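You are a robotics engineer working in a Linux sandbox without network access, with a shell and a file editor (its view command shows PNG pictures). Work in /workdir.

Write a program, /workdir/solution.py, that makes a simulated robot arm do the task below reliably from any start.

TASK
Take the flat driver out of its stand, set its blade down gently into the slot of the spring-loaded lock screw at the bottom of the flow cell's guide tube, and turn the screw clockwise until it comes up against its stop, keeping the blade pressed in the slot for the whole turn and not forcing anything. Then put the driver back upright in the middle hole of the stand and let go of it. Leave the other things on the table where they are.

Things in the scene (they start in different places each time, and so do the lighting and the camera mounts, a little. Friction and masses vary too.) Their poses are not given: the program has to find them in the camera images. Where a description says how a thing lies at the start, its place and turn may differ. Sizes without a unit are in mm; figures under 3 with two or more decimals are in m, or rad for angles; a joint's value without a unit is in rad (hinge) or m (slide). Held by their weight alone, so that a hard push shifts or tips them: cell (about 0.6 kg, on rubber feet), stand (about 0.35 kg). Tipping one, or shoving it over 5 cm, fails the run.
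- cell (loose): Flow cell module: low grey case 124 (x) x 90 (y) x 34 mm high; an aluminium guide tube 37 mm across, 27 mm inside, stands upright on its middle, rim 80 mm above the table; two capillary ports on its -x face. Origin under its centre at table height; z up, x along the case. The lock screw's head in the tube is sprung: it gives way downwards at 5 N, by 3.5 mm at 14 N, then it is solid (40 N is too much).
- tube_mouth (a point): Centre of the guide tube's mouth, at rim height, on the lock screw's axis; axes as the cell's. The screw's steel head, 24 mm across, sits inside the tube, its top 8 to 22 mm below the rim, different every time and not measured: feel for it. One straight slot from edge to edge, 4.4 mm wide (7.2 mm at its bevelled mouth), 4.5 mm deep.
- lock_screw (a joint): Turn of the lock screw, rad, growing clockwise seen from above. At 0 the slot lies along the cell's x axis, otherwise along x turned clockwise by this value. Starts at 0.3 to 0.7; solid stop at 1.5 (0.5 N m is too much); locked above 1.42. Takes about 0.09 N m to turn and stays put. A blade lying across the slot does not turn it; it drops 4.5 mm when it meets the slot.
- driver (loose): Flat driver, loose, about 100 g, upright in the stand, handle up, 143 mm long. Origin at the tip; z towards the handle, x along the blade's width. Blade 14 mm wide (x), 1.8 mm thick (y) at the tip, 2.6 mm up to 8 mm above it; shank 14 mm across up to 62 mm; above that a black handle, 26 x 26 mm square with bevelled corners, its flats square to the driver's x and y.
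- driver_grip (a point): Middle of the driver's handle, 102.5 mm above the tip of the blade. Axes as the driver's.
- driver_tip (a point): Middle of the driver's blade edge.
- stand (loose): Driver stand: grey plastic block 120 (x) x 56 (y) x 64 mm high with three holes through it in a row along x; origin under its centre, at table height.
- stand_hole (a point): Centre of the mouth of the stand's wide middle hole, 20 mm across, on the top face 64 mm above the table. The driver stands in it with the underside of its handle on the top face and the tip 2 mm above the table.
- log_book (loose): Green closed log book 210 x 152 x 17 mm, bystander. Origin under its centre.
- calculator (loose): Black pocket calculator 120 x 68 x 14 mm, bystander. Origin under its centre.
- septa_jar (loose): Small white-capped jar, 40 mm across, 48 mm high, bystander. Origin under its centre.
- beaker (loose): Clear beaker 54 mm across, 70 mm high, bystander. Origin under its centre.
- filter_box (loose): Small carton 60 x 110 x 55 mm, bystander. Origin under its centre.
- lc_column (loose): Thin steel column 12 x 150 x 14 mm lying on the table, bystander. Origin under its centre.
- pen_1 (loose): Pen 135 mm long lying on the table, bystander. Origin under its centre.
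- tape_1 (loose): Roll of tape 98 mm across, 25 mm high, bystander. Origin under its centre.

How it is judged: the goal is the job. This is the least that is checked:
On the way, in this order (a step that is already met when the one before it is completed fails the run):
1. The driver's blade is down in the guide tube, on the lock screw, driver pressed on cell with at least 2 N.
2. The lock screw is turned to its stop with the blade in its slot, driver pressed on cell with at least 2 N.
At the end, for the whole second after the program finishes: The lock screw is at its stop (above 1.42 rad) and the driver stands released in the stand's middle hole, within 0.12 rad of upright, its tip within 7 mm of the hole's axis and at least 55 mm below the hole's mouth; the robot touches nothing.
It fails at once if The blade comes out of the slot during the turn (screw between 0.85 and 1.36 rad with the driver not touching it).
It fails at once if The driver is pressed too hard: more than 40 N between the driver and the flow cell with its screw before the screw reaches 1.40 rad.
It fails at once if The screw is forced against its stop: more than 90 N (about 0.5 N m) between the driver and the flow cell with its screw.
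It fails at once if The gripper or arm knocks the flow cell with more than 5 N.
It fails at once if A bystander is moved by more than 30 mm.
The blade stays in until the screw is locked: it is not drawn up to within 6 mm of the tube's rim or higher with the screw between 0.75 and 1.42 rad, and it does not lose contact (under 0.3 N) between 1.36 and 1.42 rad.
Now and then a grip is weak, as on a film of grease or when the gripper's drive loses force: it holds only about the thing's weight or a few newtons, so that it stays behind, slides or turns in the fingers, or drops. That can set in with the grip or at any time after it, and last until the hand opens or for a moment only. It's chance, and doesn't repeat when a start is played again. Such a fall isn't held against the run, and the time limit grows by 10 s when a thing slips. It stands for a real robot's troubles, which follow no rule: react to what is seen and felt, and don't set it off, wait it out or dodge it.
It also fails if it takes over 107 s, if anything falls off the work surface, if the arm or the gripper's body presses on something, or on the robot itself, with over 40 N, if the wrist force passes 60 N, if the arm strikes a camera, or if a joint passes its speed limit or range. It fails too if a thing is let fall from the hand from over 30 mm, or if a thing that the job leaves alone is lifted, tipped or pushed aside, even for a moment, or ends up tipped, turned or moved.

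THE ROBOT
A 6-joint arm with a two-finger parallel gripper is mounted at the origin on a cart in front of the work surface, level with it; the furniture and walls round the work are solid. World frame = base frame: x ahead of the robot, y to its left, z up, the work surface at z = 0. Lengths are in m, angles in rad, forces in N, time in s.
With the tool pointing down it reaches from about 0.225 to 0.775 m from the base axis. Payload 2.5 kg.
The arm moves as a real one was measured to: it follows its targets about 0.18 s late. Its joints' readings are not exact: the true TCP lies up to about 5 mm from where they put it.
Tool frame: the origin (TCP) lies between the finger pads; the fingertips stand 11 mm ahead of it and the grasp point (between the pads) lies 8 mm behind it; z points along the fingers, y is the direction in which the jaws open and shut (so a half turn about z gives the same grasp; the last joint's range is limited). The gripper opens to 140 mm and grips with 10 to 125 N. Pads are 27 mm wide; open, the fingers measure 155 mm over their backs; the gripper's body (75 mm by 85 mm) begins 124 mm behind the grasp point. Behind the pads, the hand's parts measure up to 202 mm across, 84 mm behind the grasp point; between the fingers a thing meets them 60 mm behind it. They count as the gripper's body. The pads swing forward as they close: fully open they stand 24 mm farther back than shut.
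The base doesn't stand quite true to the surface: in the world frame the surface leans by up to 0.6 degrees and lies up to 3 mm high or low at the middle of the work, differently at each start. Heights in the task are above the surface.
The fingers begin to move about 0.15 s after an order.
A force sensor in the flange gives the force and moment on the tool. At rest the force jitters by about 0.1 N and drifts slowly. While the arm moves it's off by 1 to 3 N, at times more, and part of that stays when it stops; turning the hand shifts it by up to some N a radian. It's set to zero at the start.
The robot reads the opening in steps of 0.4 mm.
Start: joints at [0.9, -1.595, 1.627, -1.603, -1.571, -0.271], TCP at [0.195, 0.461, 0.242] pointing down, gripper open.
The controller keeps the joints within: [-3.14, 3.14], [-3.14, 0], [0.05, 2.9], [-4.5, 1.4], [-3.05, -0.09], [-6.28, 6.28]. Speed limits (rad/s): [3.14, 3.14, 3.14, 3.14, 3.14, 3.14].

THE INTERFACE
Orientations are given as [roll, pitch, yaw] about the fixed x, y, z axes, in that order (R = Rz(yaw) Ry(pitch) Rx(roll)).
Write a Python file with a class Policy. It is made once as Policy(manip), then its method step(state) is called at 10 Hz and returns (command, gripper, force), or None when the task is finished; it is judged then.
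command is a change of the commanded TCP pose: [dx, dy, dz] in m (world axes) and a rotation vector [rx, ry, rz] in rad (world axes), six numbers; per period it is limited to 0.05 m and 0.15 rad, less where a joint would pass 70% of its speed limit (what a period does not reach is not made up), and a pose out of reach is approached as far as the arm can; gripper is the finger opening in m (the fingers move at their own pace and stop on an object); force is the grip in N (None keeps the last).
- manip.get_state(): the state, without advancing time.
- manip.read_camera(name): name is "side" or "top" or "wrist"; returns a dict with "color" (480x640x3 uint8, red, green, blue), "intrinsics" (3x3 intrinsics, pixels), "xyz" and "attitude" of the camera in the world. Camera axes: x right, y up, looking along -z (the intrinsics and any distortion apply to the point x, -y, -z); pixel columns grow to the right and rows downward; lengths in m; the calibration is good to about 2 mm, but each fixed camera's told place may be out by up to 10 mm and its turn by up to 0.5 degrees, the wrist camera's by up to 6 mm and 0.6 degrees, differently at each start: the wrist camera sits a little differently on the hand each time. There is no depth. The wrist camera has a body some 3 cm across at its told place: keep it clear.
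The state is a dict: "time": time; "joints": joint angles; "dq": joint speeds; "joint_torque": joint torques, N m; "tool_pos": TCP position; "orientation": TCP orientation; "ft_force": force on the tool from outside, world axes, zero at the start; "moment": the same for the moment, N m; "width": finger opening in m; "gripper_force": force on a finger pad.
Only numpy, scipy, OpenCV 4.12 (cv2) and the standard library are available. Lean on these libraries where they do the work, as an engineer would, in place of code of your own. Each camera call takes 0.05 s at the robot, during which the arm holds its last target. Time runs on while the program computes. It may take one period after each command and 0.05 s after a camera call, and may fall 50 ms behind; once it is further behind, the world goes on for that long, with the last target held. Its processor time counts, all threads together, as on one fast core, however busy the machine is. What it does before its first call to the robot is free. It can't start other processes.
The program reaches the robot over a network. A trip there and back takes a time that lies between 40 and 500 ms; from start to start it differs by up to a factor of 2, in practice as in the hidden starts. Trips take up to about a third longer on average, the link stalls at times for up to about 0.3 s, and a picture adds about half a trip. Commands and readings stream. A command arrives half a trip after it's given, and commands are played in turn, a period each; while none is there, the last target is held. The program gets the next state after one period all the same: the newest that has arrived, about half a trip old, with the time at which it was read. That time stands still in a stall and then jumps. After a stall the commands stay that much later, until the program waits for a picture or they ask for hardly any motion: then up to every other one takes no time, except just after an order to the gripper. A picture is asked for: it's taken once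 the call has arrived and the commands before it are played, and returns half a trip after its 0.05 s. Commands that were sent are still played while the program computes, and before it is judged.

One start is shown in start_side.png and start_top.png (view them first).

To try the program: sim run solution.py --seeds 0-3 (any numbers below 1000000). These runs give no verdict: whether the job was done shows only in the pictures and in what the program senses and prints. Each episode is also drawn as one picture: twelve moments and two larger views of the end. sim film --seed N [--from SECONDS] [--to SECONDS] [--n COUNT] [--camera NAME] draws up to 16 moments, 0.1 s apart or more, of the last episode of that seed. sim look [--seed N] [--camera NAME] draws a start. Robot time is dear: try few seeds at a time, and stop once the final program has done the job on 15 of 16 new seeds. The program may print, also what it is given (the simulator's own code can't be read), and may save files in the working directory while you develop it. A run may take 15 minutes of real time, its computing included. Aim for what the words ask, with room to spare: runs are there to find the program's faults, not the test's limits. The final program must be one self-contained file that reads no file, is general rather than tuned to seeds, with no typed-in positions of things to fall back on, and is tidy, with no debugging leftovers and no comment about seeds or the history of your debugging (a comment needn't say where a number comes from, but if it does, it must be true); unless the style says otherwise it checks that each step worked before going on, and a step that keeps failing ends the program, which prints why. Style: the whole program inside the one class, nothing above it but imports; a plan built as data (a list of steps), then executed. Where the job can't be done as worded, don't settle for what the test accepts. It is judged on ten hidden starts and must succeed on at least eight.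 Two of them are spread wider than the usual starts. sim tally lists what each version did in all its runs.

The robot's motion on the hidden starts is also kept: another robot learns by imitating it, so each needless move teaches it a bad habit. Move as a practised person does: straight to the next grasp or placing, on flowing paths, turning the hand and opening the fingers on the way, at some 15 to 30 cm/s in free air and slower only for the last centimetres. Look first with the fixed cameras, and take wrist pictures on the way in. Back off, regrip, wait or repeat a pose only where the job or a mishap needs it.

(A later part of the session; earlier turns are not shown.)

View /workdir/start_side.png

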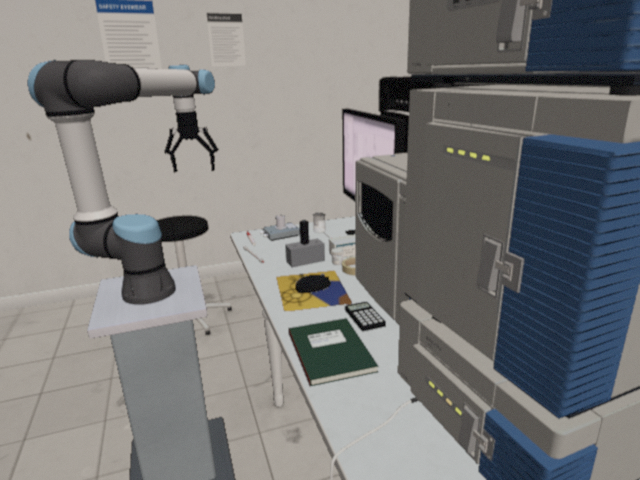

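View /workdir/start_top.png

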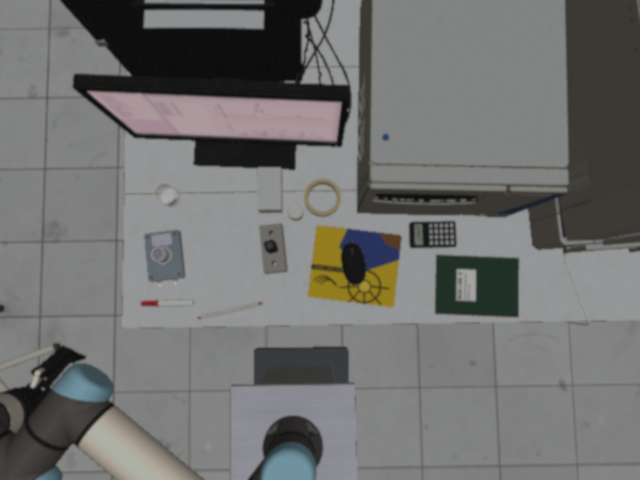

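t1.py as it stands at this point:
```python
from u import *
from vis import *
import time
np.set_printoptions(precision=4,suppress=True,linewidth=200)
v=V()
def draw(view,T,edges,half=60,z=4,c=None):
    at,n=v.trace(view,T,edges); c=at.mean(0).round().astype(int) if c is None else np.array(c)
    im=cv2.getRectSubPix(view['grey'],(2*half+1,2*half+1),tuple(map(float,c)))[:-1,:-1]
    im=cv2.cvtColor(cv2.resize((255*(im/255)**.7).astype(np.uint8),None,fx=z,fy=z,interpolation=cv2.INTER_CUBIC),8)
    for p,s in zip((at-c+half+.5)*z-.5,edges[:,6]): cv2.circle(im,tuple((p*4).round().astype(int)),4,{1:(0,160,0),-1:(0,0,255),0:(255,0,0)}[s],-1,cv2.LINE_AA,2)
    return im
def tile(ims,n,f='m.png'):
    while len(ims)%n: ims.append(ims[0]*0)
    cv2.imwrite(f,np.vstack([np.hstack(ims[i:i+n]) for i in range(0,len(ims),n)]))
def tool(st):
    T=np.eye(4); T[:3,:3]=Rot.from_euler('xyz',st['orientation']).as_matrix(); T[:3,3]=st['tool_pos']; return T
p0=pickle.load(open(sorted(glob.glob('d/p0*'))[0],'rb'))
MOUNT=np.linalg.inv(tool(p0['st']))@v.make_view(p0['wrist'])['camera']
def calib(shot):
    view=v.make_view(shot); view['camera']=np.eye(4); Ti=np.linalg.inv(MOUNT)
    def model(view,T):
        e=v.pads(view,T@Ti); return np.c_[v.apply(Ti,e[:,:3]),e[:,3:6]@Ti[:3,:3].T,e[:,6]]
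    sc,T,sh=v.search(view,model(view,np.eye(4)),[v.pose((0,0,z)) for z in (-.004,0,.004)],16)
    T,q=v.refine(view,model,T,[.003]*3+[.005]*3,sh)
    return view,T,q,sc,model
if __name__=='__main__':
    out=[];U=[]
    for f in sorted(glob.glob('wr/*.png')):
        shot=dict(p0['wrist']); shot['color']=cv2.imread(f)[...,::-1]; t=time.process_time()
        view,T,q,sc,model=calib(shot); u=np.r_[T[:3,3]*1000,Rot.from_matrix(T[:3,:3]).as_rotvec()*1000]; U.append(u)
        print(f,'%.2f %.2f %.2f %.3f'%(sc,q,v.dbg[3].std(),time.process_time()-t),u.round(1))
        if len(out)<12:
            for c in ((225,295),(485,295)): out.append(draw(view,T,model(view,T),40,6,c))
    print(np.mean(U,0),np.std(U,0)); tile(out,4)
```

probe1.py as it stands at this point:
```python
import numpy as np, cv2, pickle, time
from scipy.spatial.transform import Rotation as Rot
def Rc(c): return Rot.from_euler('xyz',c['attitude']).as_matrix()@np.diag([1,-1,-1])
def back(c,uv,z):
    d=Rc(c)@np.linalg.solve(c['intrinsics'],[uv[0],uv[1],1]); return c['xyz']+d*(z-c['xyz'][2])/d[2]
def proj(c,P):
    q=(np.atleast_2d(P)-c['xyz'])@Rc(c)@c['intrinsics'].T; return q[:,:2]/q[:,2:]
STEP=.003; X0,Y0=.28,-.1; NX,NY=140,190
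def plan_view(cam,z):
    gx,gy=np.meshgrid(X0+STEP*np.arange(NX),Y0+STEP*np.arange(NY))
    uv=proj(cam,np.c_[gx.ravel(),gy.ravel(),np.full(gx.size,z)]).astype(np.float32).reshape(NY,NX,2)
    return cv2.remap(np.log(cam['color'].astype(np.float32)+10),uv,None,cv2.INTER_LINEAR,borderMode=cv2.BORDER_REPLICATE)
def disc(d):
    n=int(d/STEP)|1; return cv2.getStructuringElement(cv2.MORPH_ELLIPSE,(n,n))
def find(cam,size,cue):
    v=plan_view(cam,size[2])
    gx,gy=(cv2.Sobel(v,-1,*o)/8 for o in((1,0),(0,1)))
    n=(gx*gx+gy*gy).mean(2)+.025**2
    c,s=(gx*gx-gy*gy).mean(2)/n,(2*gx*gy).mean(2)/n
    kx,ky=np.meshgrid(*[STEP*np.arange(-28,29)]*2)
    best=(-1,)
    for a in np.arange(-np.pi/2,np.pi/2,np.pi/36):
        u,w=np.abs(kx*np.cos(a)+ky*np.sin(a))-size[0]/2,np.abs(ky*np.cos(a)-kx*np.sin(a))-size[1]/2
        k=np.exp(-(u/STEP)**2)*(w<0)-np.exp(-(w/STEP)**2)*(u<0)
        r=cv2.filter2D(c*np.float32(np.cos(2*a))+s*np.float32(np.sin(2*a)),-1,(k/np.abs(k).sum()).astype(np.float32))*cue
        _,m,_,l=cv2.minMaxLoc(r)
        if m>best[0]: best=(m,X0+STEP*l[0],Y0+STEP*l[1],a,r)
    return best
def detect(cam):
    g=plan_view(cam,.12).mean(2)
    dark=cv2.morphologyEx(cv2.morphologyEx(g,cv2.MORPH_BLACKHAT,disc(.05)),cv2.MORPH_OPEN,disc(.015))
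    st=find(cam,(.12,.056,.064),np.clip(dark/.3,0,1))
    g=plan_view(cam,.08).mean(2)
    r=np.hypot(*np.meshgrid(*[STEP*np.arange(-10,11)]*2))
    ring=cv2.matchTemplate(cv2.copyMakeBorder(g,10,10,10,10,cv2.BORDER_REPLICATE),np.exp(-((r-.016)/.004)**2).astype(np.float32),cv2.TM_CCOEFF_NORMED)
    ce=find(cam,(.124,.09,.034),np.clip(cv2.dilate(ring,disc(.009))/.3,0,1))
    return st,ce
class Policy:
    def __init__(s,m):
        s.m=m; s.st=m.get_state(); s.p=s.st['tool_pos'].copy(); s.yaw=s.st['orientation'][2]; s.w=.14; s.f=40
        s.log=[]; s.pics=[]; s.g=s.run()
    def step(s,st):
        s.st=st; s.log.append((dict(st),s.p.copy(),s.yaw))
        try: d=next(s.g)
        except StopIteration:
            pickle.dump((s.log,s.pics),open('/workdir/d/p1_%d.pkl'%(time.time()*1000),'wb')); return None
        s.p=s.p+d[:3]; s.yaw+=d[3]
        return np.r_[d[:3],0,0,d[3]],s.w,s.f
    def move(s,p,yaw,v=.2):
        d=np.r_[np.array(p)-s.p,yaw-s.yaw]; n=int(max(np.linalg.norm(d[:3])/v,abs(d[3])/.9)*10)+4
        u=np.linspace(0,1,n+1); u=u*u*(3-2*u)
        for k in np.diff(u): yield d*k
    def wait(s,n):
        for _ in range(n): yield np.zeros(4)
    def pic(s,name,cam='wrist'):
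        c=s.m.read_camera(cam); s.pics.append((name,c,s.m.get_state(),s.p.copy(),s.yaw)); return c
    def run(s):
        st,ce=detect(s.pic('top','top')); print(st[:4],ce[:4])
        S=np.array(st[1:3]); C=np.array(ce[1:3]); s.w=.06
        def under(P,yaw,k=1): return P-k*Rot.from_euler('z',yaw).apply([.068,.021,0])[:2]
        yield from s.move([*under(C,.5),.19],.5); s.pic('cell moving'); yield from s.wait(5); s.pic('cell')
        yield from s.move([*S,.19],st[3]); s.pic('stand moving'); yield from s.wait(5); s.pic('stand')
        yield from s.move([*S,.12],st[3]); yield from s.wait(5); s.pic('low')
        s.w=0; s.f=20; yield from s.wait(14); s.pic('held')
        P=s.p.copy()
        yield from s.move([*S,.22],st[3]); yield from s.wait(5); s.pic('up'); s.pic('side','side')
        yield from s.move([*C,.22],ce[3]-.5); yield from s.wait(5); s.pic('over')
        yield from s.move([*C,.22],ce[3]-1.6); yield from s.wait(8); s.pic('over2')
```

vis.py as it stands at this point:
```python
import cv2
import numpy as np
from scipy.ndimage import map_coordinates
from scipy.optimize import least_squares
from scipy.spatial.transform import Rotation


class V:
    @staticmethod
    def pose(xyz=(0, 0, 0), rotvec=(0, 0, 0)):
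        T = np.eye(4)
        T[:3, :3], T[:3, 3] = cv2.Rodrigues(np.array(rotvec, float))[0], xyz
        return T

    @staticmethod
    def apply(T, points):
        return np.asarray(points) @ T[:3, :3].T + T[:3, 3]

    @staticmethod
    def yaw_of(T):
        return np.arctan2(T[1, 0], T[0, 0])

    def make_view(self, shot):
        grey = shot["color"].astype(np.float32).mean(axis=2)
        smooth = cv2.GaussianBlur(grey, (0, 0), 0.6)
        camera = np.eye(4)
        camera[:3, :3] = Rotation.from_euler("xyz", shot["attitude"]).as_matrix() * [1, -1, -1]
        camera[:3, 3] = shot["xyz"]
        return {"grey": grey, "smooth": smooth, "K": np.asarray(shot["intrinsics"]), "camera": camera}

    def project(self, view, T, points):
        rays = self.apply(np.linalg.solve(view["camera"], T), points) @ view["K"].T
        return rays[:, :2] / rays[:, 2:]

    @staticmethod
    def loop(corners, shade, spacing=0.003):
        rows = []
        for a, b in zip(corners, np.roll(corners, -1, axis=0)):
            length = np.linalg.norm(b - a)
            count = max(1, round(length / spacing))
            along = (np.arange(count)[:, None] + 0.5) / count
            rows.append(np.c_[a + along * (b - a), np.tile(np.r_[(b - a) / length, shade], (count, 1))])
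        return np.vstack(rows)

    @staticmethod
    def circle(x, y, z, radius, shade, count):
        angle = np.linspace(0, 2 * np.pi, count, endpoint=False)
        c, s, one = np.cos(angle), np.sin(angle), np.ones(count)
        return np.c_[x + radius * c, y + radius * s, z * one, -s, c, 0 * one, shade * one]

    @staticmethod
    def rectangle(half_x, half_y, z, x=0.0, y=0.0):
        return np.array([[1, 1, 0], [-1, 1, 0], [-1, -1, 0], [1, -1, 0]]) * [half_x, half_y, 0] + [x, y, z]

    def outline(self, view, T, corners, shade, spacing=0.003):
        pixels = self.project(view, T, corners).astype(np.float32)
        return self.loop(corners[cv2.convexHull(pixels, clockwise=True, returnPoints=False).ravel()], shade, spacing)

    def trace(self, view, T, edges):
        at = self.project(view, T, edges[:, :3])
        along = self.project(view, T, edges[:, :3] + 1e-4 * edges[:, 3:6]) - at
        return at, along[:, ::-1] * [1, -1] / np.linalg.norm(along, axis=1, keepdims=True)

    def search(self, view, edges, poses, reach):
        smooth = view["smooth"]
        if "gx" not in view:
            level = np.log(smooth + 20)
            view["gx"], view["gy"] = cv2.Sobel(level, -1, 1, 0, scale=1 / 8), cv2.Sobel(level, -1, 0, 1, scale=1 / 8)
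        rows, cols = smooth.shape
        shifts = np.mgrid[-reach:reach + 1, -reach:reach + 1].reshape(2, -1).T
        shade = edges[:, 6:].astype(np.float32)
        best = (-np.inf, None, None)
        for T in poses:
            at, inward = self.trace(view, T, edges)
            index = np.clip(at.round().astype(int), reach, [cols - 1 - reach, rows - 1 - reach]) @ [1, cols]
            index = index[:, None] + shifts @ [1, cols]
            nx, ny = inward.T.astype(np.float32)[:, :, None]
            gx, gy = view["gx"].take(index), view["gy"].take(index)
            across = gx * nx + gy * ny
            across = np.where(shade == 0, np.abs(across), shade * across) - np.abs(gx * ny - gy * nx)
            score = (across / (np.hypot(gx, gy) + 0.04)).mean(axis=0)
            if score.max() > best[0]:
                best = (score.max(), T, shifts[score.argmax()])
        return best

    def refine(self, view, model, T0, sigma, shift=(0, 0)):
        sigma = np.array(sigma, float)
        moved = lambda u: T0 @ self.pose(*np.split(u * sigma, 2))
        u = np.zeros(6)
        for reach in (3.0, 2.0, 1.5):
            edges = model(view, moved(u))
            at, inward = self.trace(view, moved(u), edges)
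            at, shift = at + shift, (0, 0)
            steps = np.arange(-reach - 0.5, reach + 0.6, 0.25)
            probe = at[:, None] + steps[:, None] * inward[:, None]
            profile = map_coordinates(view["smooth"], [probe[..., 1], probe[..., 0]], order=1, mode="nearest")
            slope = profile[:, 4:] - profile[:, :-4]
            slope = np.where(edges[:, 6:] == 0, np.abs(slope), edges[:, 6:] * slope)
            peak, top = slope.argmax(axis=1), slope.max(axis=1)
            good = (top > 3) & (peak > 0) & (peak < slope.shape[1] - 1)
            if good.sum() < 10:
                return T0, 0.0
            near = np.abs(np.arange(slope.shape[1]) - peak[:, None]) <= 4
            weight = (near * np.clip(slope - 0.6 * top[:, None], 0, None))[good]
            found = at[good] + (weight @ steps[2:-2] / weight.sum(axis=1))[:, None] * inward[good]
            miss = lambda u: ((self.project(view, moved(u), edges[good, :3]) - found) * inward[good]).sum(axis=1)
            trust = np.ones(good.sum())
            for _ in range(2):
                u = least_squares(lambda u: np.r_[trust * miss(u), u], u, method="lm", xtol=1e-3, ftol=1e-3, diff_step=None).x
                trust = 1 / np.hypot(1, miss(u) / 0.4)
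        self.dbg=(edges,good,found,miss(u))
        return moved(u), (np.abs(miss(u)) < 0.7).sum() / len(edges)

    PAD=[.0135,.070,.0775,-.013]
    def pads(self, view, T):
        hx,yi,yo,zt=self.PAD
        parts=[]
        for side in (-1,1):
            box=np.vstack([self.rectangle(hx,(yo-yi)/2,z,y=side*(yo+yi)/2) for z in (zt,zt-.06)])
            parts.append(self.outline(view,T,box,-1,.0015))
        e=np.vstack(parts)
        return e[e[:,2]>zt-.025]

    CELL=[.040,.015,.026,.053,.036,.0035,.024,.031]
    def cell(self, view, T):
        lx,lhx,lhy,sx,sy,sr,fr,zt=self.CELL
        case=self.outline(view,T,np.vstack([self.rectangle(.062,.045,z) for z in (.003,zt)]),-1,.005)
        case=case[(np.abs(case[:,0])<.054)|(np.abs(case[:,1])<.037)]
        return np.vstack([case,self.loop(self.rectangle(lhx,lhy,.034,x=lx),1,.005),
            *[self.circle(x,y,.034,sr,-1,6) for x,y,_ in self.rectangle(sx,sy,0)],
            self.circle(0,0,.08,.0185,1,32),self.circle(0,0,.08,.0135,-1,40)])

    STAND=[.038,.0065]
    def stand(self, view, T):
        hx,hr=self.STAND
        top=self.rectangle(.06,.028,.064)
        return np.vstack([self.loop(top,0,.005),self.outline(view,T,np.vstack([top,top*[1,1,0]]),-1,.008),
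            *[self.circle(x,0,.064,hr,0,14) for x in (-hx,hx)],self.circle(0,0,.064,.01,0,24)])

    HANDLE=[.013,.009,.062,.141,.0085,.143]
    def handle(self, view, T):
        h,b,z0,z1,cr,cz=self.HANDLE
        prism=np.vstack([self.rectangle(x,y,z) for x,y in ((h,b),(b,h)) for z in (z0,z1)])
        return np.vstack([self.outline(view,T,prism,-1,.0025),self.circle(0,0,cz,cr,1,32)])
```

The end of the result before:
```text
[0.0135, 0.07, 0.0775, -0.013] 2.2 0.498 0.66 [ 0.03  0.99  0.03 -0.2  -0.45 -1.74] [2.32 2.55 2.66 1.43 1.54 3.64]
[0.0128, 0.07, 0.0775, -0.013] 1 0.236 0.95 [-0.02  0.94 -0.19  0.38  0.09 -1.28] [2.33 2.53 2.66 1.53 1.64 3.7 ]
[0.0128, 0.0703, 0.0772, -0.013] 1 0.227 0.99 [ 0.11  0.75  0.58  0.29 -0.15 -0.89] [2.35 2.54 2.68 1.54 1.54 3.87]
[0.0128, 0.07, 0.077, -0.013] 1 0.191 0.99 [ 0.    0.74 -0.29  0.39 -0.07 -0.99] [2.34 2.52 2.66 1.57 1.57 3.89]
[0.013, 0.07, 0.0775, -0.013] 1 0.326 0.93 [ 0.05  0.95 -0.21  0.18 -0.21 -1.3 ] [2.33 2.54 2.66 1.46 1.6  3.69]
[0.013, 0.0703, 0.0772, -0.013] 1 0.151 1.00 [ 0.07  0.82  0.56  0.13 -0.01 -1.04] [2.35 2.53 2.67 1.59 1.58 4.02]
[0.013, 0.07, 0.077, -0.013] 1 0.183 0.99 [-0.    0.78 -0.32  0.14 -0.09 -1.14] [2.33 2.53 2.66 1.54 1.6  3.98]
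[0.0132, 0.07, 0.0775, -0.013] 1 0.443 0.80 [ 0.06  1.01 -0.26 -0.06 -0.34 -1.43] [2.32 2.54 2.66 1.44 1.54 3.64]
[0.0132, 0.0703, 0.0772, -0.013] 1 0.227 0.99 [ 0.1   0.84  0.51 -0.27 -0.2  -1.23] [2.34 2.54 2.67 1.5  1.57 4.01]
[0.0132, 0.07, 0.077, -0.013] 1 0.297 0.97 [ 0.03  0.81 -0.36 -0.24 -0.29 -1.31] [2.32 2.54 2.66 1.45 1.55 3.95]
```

```bash
cd /workdir; sed -i 's/PAD=\[.*/PAD=[.013,.0702,.0772,-.013]/' vis.py; for s in 0 1 2; do f=$(sim look --seed $s --camera wrist | awk '{print $2}'); mv $f d/w$s.png; done; cat > t3.py <<'E'
from t1 import *
GU={1:((.571,.062,-.349),(.601,.299,.436)),0:((.577,.152,.262),(.622,.293,-.436)),2:((.577,.146,.087),None)}
def loc(view,model,T0,yaws,reach,sig):
    sc,T,sh=v.search(view,model(view,T0),[T0@v.pose(rotvec=(0,0,a)) for a in yaws],reach)
    T,q=v.refine(view,model,T,sig,sh); return T,sc,q
def ps(n,T,sc,q): print('  %-16s'%n,(T[:3,3]*1000).round(1),Rot.from_matrix(T[:3,:3]).as_euler('xyz').round(3),'%.2f %.2f %.2f'%(sc,q,np.abs(v.dbg[3]).mean()))
SIG=[.02,.02,.003,.004,.004,.2]
FITS=[]
def go():
  out=[]; FITS.clear()
  for seed,f in zip((1,0,2),sorted(glob.glob('d/p1*'))):
    log,pics=pickle.load(open(f,'rb')); s=dict(p0['wrist']); s['color']=cv2.imread(f'd/w{seed}.png')[...,::-1]
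    C=calib(s)[1]; print(seed,C[:3,3]*1000)
    for n,c,st,p,y in pics:
        if n in('top','side'): continue
        view=v.make_view(c); hand=view['camera']@np.linalg.inv(MOUNT); view['camera']=view['camera']@np.linalg.inv(C)
        S,Ce=GU[seed]
        if Ce and n in('cell moving','cell','stand','over2'):
            T,sc,q=loc(view,v.cell,v.pose((*Ce[:2],0),(0,0,Ce[2])),np.arange(-.12,.13,.04),22,SIG); ps('cell '+n,T,sc,q); FITS.append(('cell',view,T))
            if n!='cell moving': out.append(draw(view,T,v.cell(view,T),80,3))
        if n in('stand moving','stand','low') or (n=='over' and Ce):
            T,sc,q=loc(view,v.stand,v.pose((*S[:2],0),(0,0,S[2])),np.arange(-.12,.13,.04),22,SIG); ps('stand '+n,T,sc,q); FITS.append(('stand',view,T))
            if n in('stand','over'): out.append(draw(view,T,v.stand(view,T),80,3))
            if n!='over':
                T,sc,q=loc(view,v.handle,T@v.pose((0,0,.002)),np.arange(-.7,.71,.1),5,[.003,.003,.0005,.002,.002,.2]); ps('handle '+n,T,sc,q); FITS.append(('handle',view,T))
                if n=='stand': out.append(draw(view,T,v.handle(view,T),40,6))
  tile(out,4)
if __name__=='__main__': go()
E
OMP_NUM_THREADS=1 python3 t3.py
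```

View /workdir/m.png

```text
1 [-3.5518  3.2842 -0.4354]
  cell cell moving [599.5 291.5  -3.3] [0.003 0.003 0.403] 0.50 0.75 0.35
  cell cell        [599.5 291.4  -3.1] [0.003 0.003 0.402] 0.50 0.71 0.40
  stand stand moving [579.2  55.8  -1.7] [-0.     0.    -0.329] 0.58 0.76 0.30
  handle stand moving [580.6  55.6   0.2] [-0.     0.001 -0.113] 0.65 0.66 0.41
  cell stand       [600.4 294.3  -3.3] [0.003 0.003 0.402] 0.42 0.64 0.48
  stand stand      [578.9  55.6  -2.7] [ 0.     0.001 -0.329] 0.54 0.85 0.15
  handle stand     [580.4  55.5  -0.9] [ 0.001  0.002 -0.19 ] 0.65 0.70 0.34
  stand low        [579.1  55.1  -2.2] [ 0.     0.002 -0.33 ] 0.50 0.80 0.17
  handle low       [579.4  54.9  -0.3] [ 0.001  0.002 -0.153] 0.61 0.61 0.30
  stand over       [577.4  54.7  -3.3] [-0.001  0.001 -0.321] 0.69 0.95 0.18
  cell over2       [599.2 292.6  -3.5] [0.002 0.001 0.403] 0.32 0.54 0.43
0 [ 1.5492  4.1569 -0.7121]
  cell cell moving [609.9 297.7   2. ] [ 0.003  0.003 -0.437] 0.60 0.72 0.39
  cell cell        [609.9 297.8   1.9] [ 0.002  0.003 -0.437] 0.59 0.71 0.39
  stand stand moving [569.  160.3   2.6] [0.001 0.001 0.304] 0.63 0.83 0.25
  handle stand moving [569.4 159.2   4.5] [0.001 0.002 0.018] 0.71 0.64 0.45
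  cell stand       [610.9 299.7   0.3] [ 0.005  0.002 -0.438] 0.63 0.73 0.40
  stand stand      [569.2 159.8   1.7] [0.001 0.001 0.305] 0.55 0.73 0.21
  handle stand     [569.3 159.3   3.7] [0.001 0.001 0.266] 0.63 0.39 0.56
  stand low        [569.4 159.    2.2] [0.001 0.001 0.303] 0.50 0.66 0.18
  handle low       [569.8 158.5   4.2] [0.001 0.001 0.277] 0.52 0.31 0.58
  stand over       [570.2 157.8   0.9] [0.003 0.    0.301] 0.78 0.98 0.18
  cell over2       [611.5 297.3   0.1] [ 0.002  0.    -0.437] 0.45 0.74 0.40
2 [0.9832 4.634  1.5884]
  stand stand moving [567.4 147.2   0. ] [0.001 0.001 0.08 ] 0.65 0.70 0.40
  handle stand moving [566.3 146.    2. ] [0.001 0.001 0.038] 0.76 0.67 0.38
  stand stand      [567.2 146.8  -1.1] [0.    0.001 0.08 ] 0.64 0.81 0.15
  handle stand     [566.1 146.2   0.9] [0.001 0.001 0.   ] 0.77 0.67 0.34
  stand low        [567.1 146.5  -1. ] [0.001 0.001 0.079] 0.53 0.72 0.17
  handle low       [566.9 146.1   0.8] [0.002 0.002 0.005] 0.69 0.61 0.34
```

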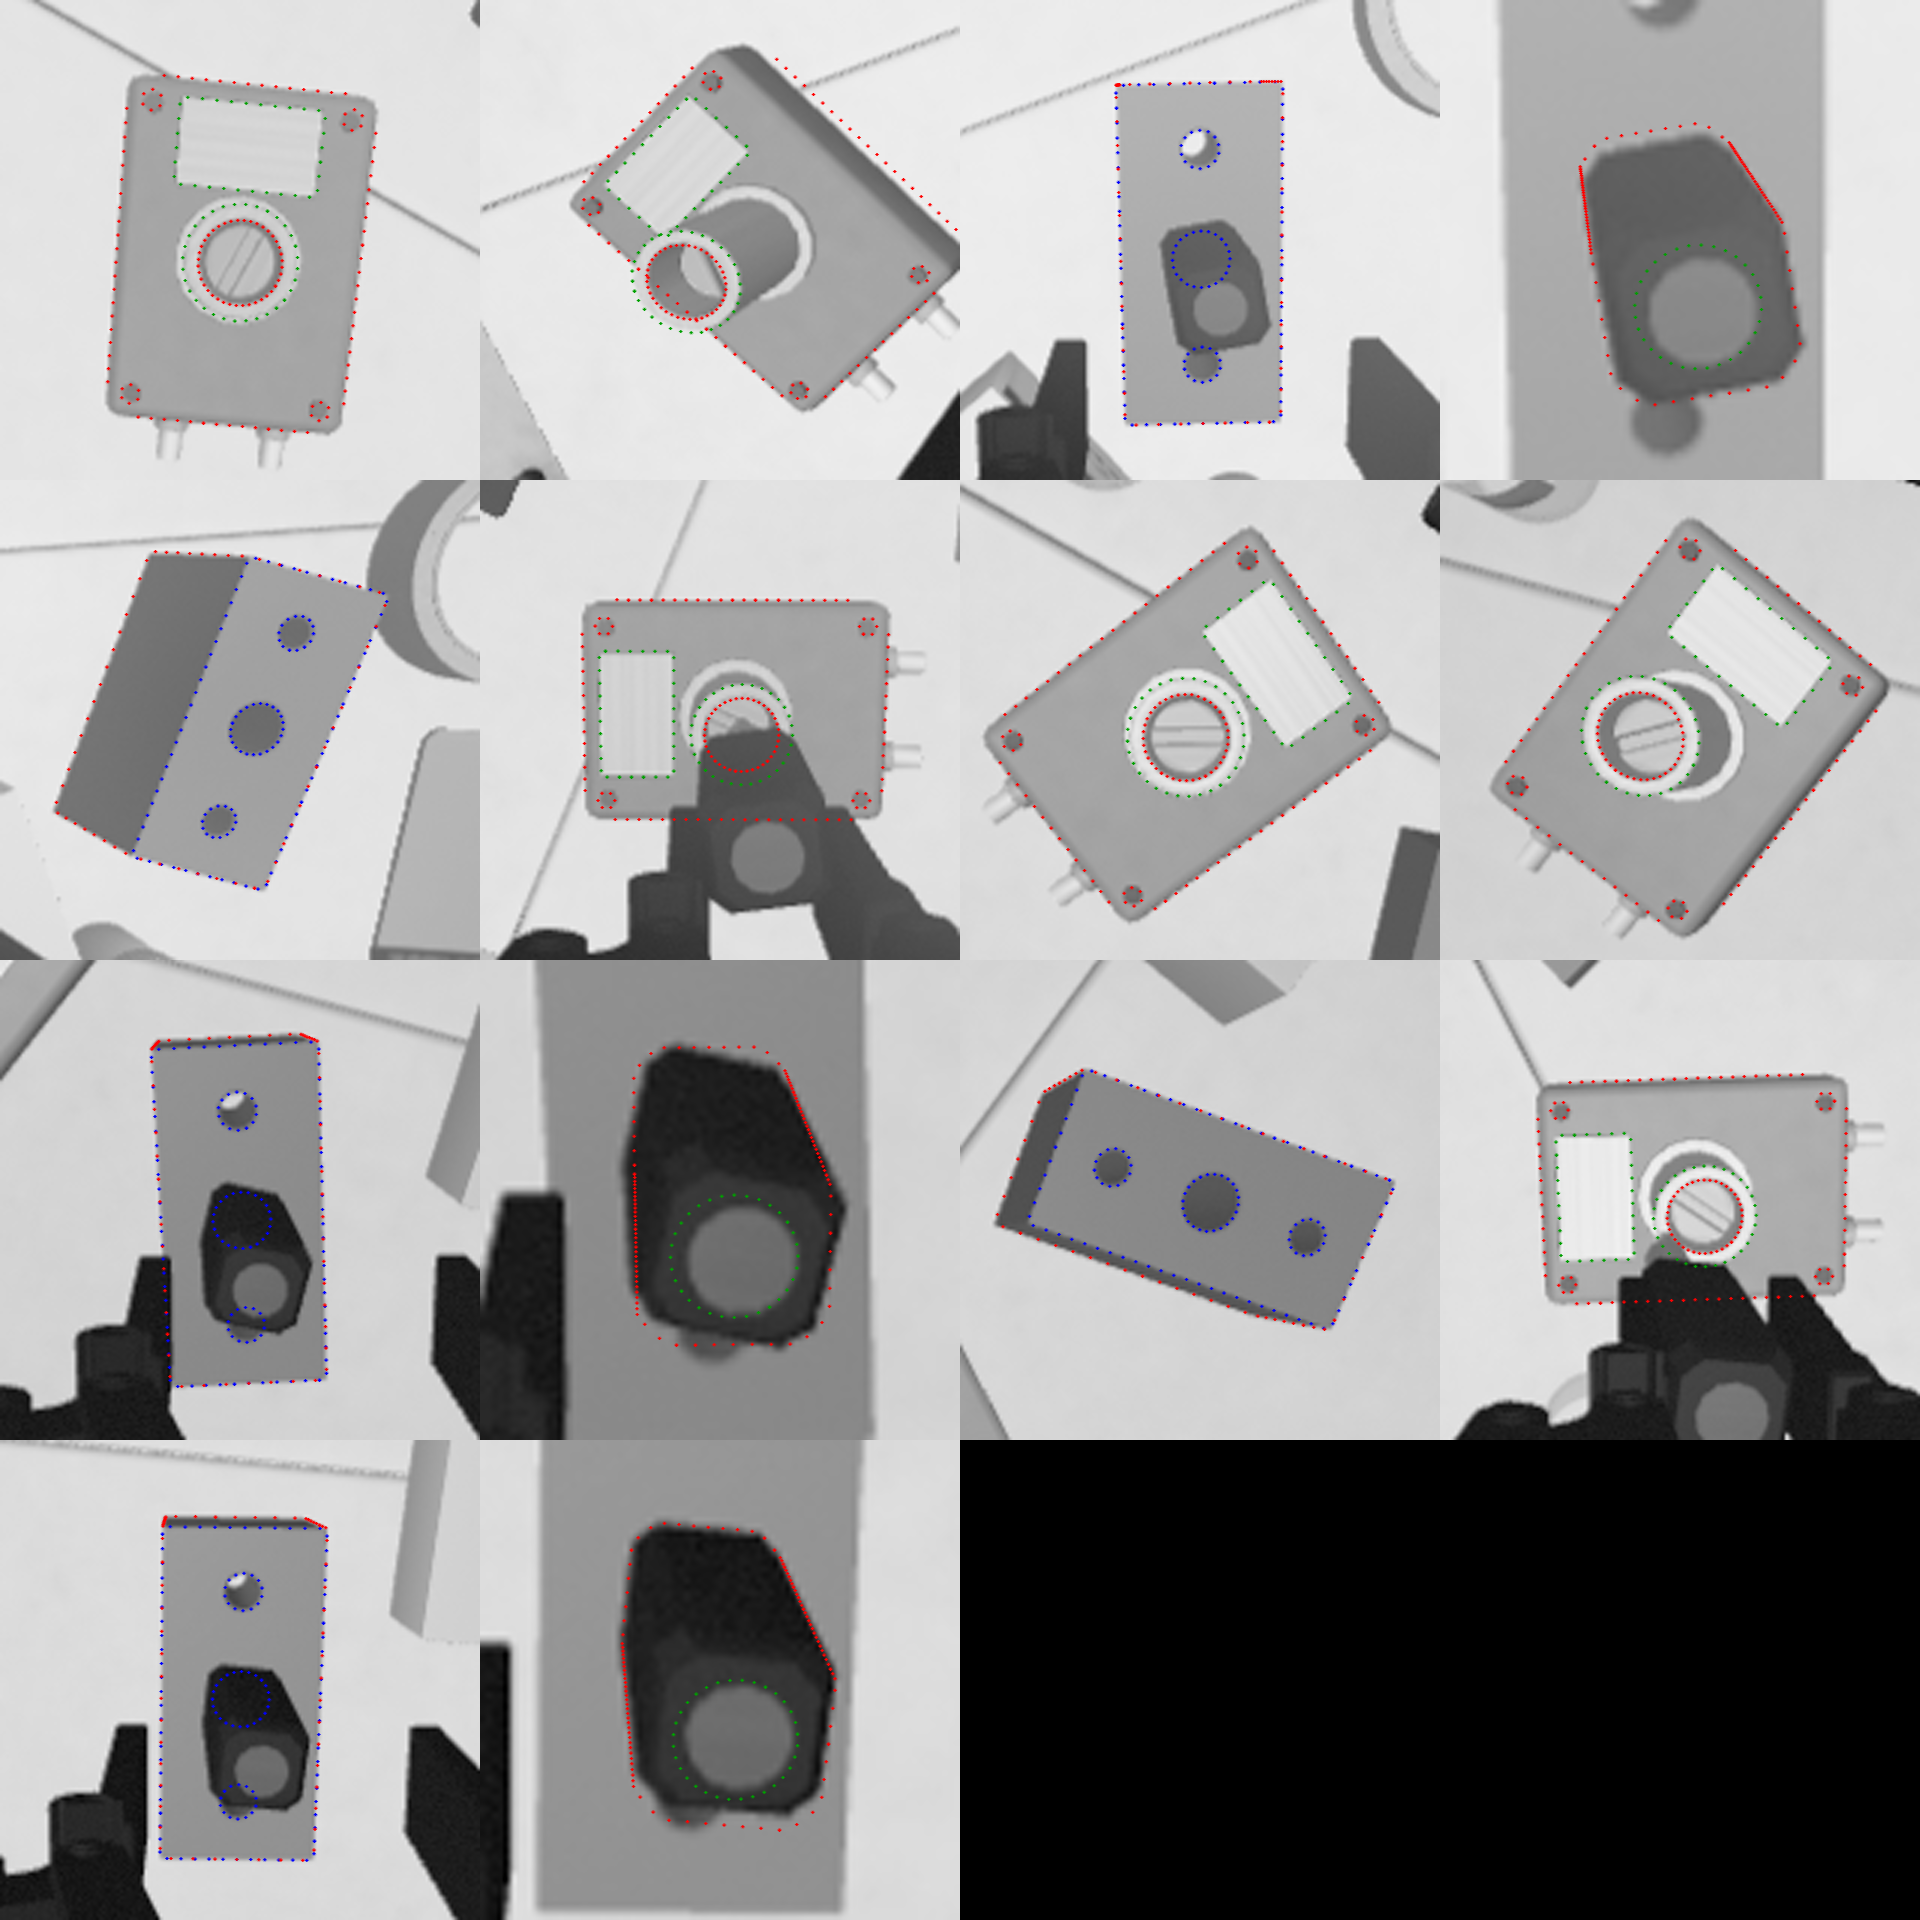

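```bash
cd /workdir; python3 - <<'E'
s=open('vis.py').read()
a=s.index('    @staticmethod\n    def loop'); b=s.index('    @staticmethod\n    def circle')
s=s[:a]+s[b:]
a=s.index('    def outline'); b=s.index('    def trace')
s=s[:a]+'''    def outline(self, view, T, corners, shade, spacing):
        pixels = self.project(view, T, corners)
        hull = cv2.convexHull(pixels.astype(np.float32), clockwise=True, returnPoints=False).ravel()
        pixels, start = pixels[hull], corners[hull]
        side = np.roll(start, -1, axis=0) - start
        run = np.r_[0, np.cumsum(np.linalg.norm(np.roll(pixels, -1, axis=0) - pixels, axis=1))]
        place = np.interp(np.arange(spacing / 2, run[-1], spacing), run, np.arange(len(run)))
        k = place.astype(int)
        return np.c_[start[k] + (place - k)[:, None] * side[k],
                     side[k] / np.linalg.norm(side[k], axis=1, keepdims=True), np.full(len(k), shade)]

'''+s[b:]
a=s.index('    CELL=')
s=s[:a].replace('-1,.0015','-1,1.5')+'''    CELL=[.040,.015,.026,.053,.036,.003,.008,.031,.0615,.0445,.0185,.0135]
    def cell(self, view, T):
        lx,lhx,lhy,sx,sy,sr,zb,zt,hx,hy,ro,ri=self.CELL
        case=self.outline(view,T,np.vstack([self.rectangle(hx,hy,z) for z in (zb,zt)]),-1,5)
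        case=case[(np.abs(case[:,0])<.054)|(np.abs(case[:,1])<.037)]
        return np.vstack([case,self.outline(view,T,self.rectangle(lhx,lhy,.034,x=lx),1,4),
            *[self.circle(x,y,.034,sr,-1,6) for x,y,_ in self.rectangle(sx,sy,0)],
            self.circle(0,0,.08,ro,1,32),self.circle(0,0,.08,ri,-1,40)])

    STAND=[.038,.0063,.01,.06,.028]
    def stand(self, view, T):
        hx,hr,mr,a,b=self.STAND
        top=self.rectangle(a,b,.064)
        return np.vstack([self.outline(view,T,top,0,5),self.outline(view,T,np.vstack([top,top*[1,1,0]]),-1,8),
            *[self.circle(x,0,.064,hr,0,14) for x in (-hx,hx)],self.circle(0,0,.064,mr,0,24)])

    HANDLE=[.0128,.009,.064,.139,.0073,.143]
    def handle(self, view, T):
        h,b,z0,z1,cr,cz=self.HANDLE
        prism=np.vstack([self.rectangle(x,y,z) for x,y in ((h,b),(b,h)) for z in (z0,z1)])
        return np.vstack([self.outline(view,T,prism,-1,1.5),self.circle(0,0,cz,cr,1,32)])
'''
open('vis.py','w').write(s)
E
cat > t4.py <<'E'
from t3 import *
from scipy.optimize import minimize
def strength(view,T,e):
    at,n=v.trace(view,T,e); g=lambda p: map_coordinates(view['smooth'],p.T[::-1],order=1,mode='nearest')
    d=g(at+.5*n)-g(at-.5*n); d=np.where(e[:,6]==0,abs(d),d*e[:,6]); return np.sign(d).dot(np.sqrt(abs(d)))/len(e)
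import io,contextlib
for it in range(4):
    with contextlib.redirect_stdout(io.StringIO()): go()
    for name in ('cell','stand','handle'):
        P=list(getattr(v,name.upper()))
        for k in range(len(P)):
            if name=='handle' and k==5: continue
            best=None; big=(name=='cell' and k in(6,7)) or (name=='handle' and k in(2,3))
            for d in np.arange(-6,7)*(.0007 if big else .00015):
                Q=list(P); Q[k]+=d; setattr(v,name.upper(),Q)
                s=sum(strength(vw,T,getattr(v,name)(vw,T)) for n,vw,T in FITS if n==name)
                if best is None or s>best[0]: best=(s,Q)
            P=best[1]; setattr(v,name.upper(),P)
        print(name,(np.array(P)*1000).round(2))
go()
E
OMP_NUM_THREADS=1 python3 t4.py
```

View /workdir/m.png

```text
cell [40.   14.7  25.1  52.1  35.1   3.45  8.   32.4  61.65 44.65 17.6  13.65]
stand [37.85  6.15 10.9  60.   28.  ]
handle [ 12.8    8.85  64.7  138.3    7.15 143.  ]
cell [40.15 14.7  24.8  52.1  35.1   3.45  9.4  32.4  61.8  44.65 17.3  13.65]
stand [38.    6.15 11.8  60.   28.  ]
handle [ 12.8    8.85  65.4  137.6    7.15 143.  ]
cell [40.15 14.7  24.8  52.1  35.1   3.45 10.1  32.4  61.8  44.8  17.3  13.65]
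stand [38.    6.15 12.7  60.   28.  ]
handle [ 12.95   8.7   65.4  136.9    7.3  143.  ]
cell [40.15 14.7  24.8  52.25 35.1   3.45 10.8  32.4  61.8  44.8  17.3  13.65]
stand [38.    6.15 12.7  60.   28.15]
handle [ 13.1   8.7  66.1 136.2   7.3 143. ]
1 [-3.5758  3.301  -0.4981]
  cell cell moving [599.3 291.4  -2.9] [0.005 0.004 0.404] 0.53 0.92 0.25
  cell cell        [599.4 291.4  -3. ] [0.004 0.004 0.404] 0.53 0.93 0.22
  stand stand moving [579.2  55.8  -1.7] [-0.001 -0.    -0.328] 0.60 0.86 0.27
  handle stand moving [579.6  55.    0.3] [-0.     0.001 -0.164] 0.73 0.94 0.28
  cell stand       [600.6 293.   -2.1] [0.003 0.003 0.405] 0.53 0.68 0.43
  stand stand      [578.9  55.6  -3.1] [ 0.     0.001 -0.33 ] 0.59 0.84 0.19
  handle stand     [579.2  55.2  -1.1] [ 0.001  0.002 -0.154] 0.74 1.00 0.19
  stand low        [579.   55.1  -2.7] [ 0.001  0.002 -0.33 ] 0.55 0.84 0.24
  handle low       [579.   54.8  -0.6] [ 0.002  0.003 -0.14 ] 0.77 0.93 0.24
  stand over       [577.3  54.5  -3.5] [ 0.     0.001 -0.32 ] 0.63 0.83 0.17
  cell over2       [599.4 292.2  -2.2] [0.004 0.002 0.405] 0.37 0.69 0.28
0 [ 1.5922  4.1717 -0.7912]
  cell cell moving [609.8 297.7   2.5] [ 0.004  0.005 -0.436] 0.63 0.95 0.20
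  cell cell        [609.9 297.7   2.7] [ 0.004  0.003 -0.437] 0.62 0.96 0.19
  stand stand moving [569.  160.1   2.2] [0.    0.001 0.303] 0.62 0.86 0.21
  handle stand moving [568.8 158.4   4.3] [0.002 0.001 0.008] 0.79 0.82 0.36
  cell stand       [610.8 298.5   3. ] [ 0.003  0.003 -0.435] 0.67 0.86 0.33
  stand stand      [569.  159.7   1.3] [0.    0.001 0.302] 0.53 0.73 0.19
  handle stand     [568.7 158.4   3.4] [0.002 0.001 0.004] 0.68 0.87 0.33
  stand low        [569.3 158.9   1.7] [0.    0.001 0.301] 0.51 0.65 0.20
  handle low       [568.7 157.7   4. ] [0.003 0.002 0.002] 0.63 0.82 0.39
  stand over       [570.  157.6   0.6] [0.002 0.    0.302] 0.69 0.83 0.14
  cell over2       [611.3 296.7   2.6] [ 0.003 -0.    -0.435] 0.51 0.88 0.24
2 [0.9946 4.6305 1.5794]
  stand stand moving [567.3 147.1  -0. ] [0.   0.   0.08] 0.65 0.71 0.33
  handle stand moving [566.7 145.8   2. ] [ 0.002  0.001 -0.006] 0.82 0.95 0.21
  stand stand      [567.1 146.8  -1.5] [0.    0.001 0.08 ] 0.64 0.85 0.20
  handle stand     [566.5 146.    0.6] [ 0.002  0.001 -0.02 ] 0.82 0.97 0.22
  stand low        [567.  146.4  -1.5] [0.001 0.001 0.079] 0.54 0.73 0.22
  handle low       [566.3 145.7   1. ] [ 0.003  0.001 -0.026] 0.83 0.91 0.31
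```

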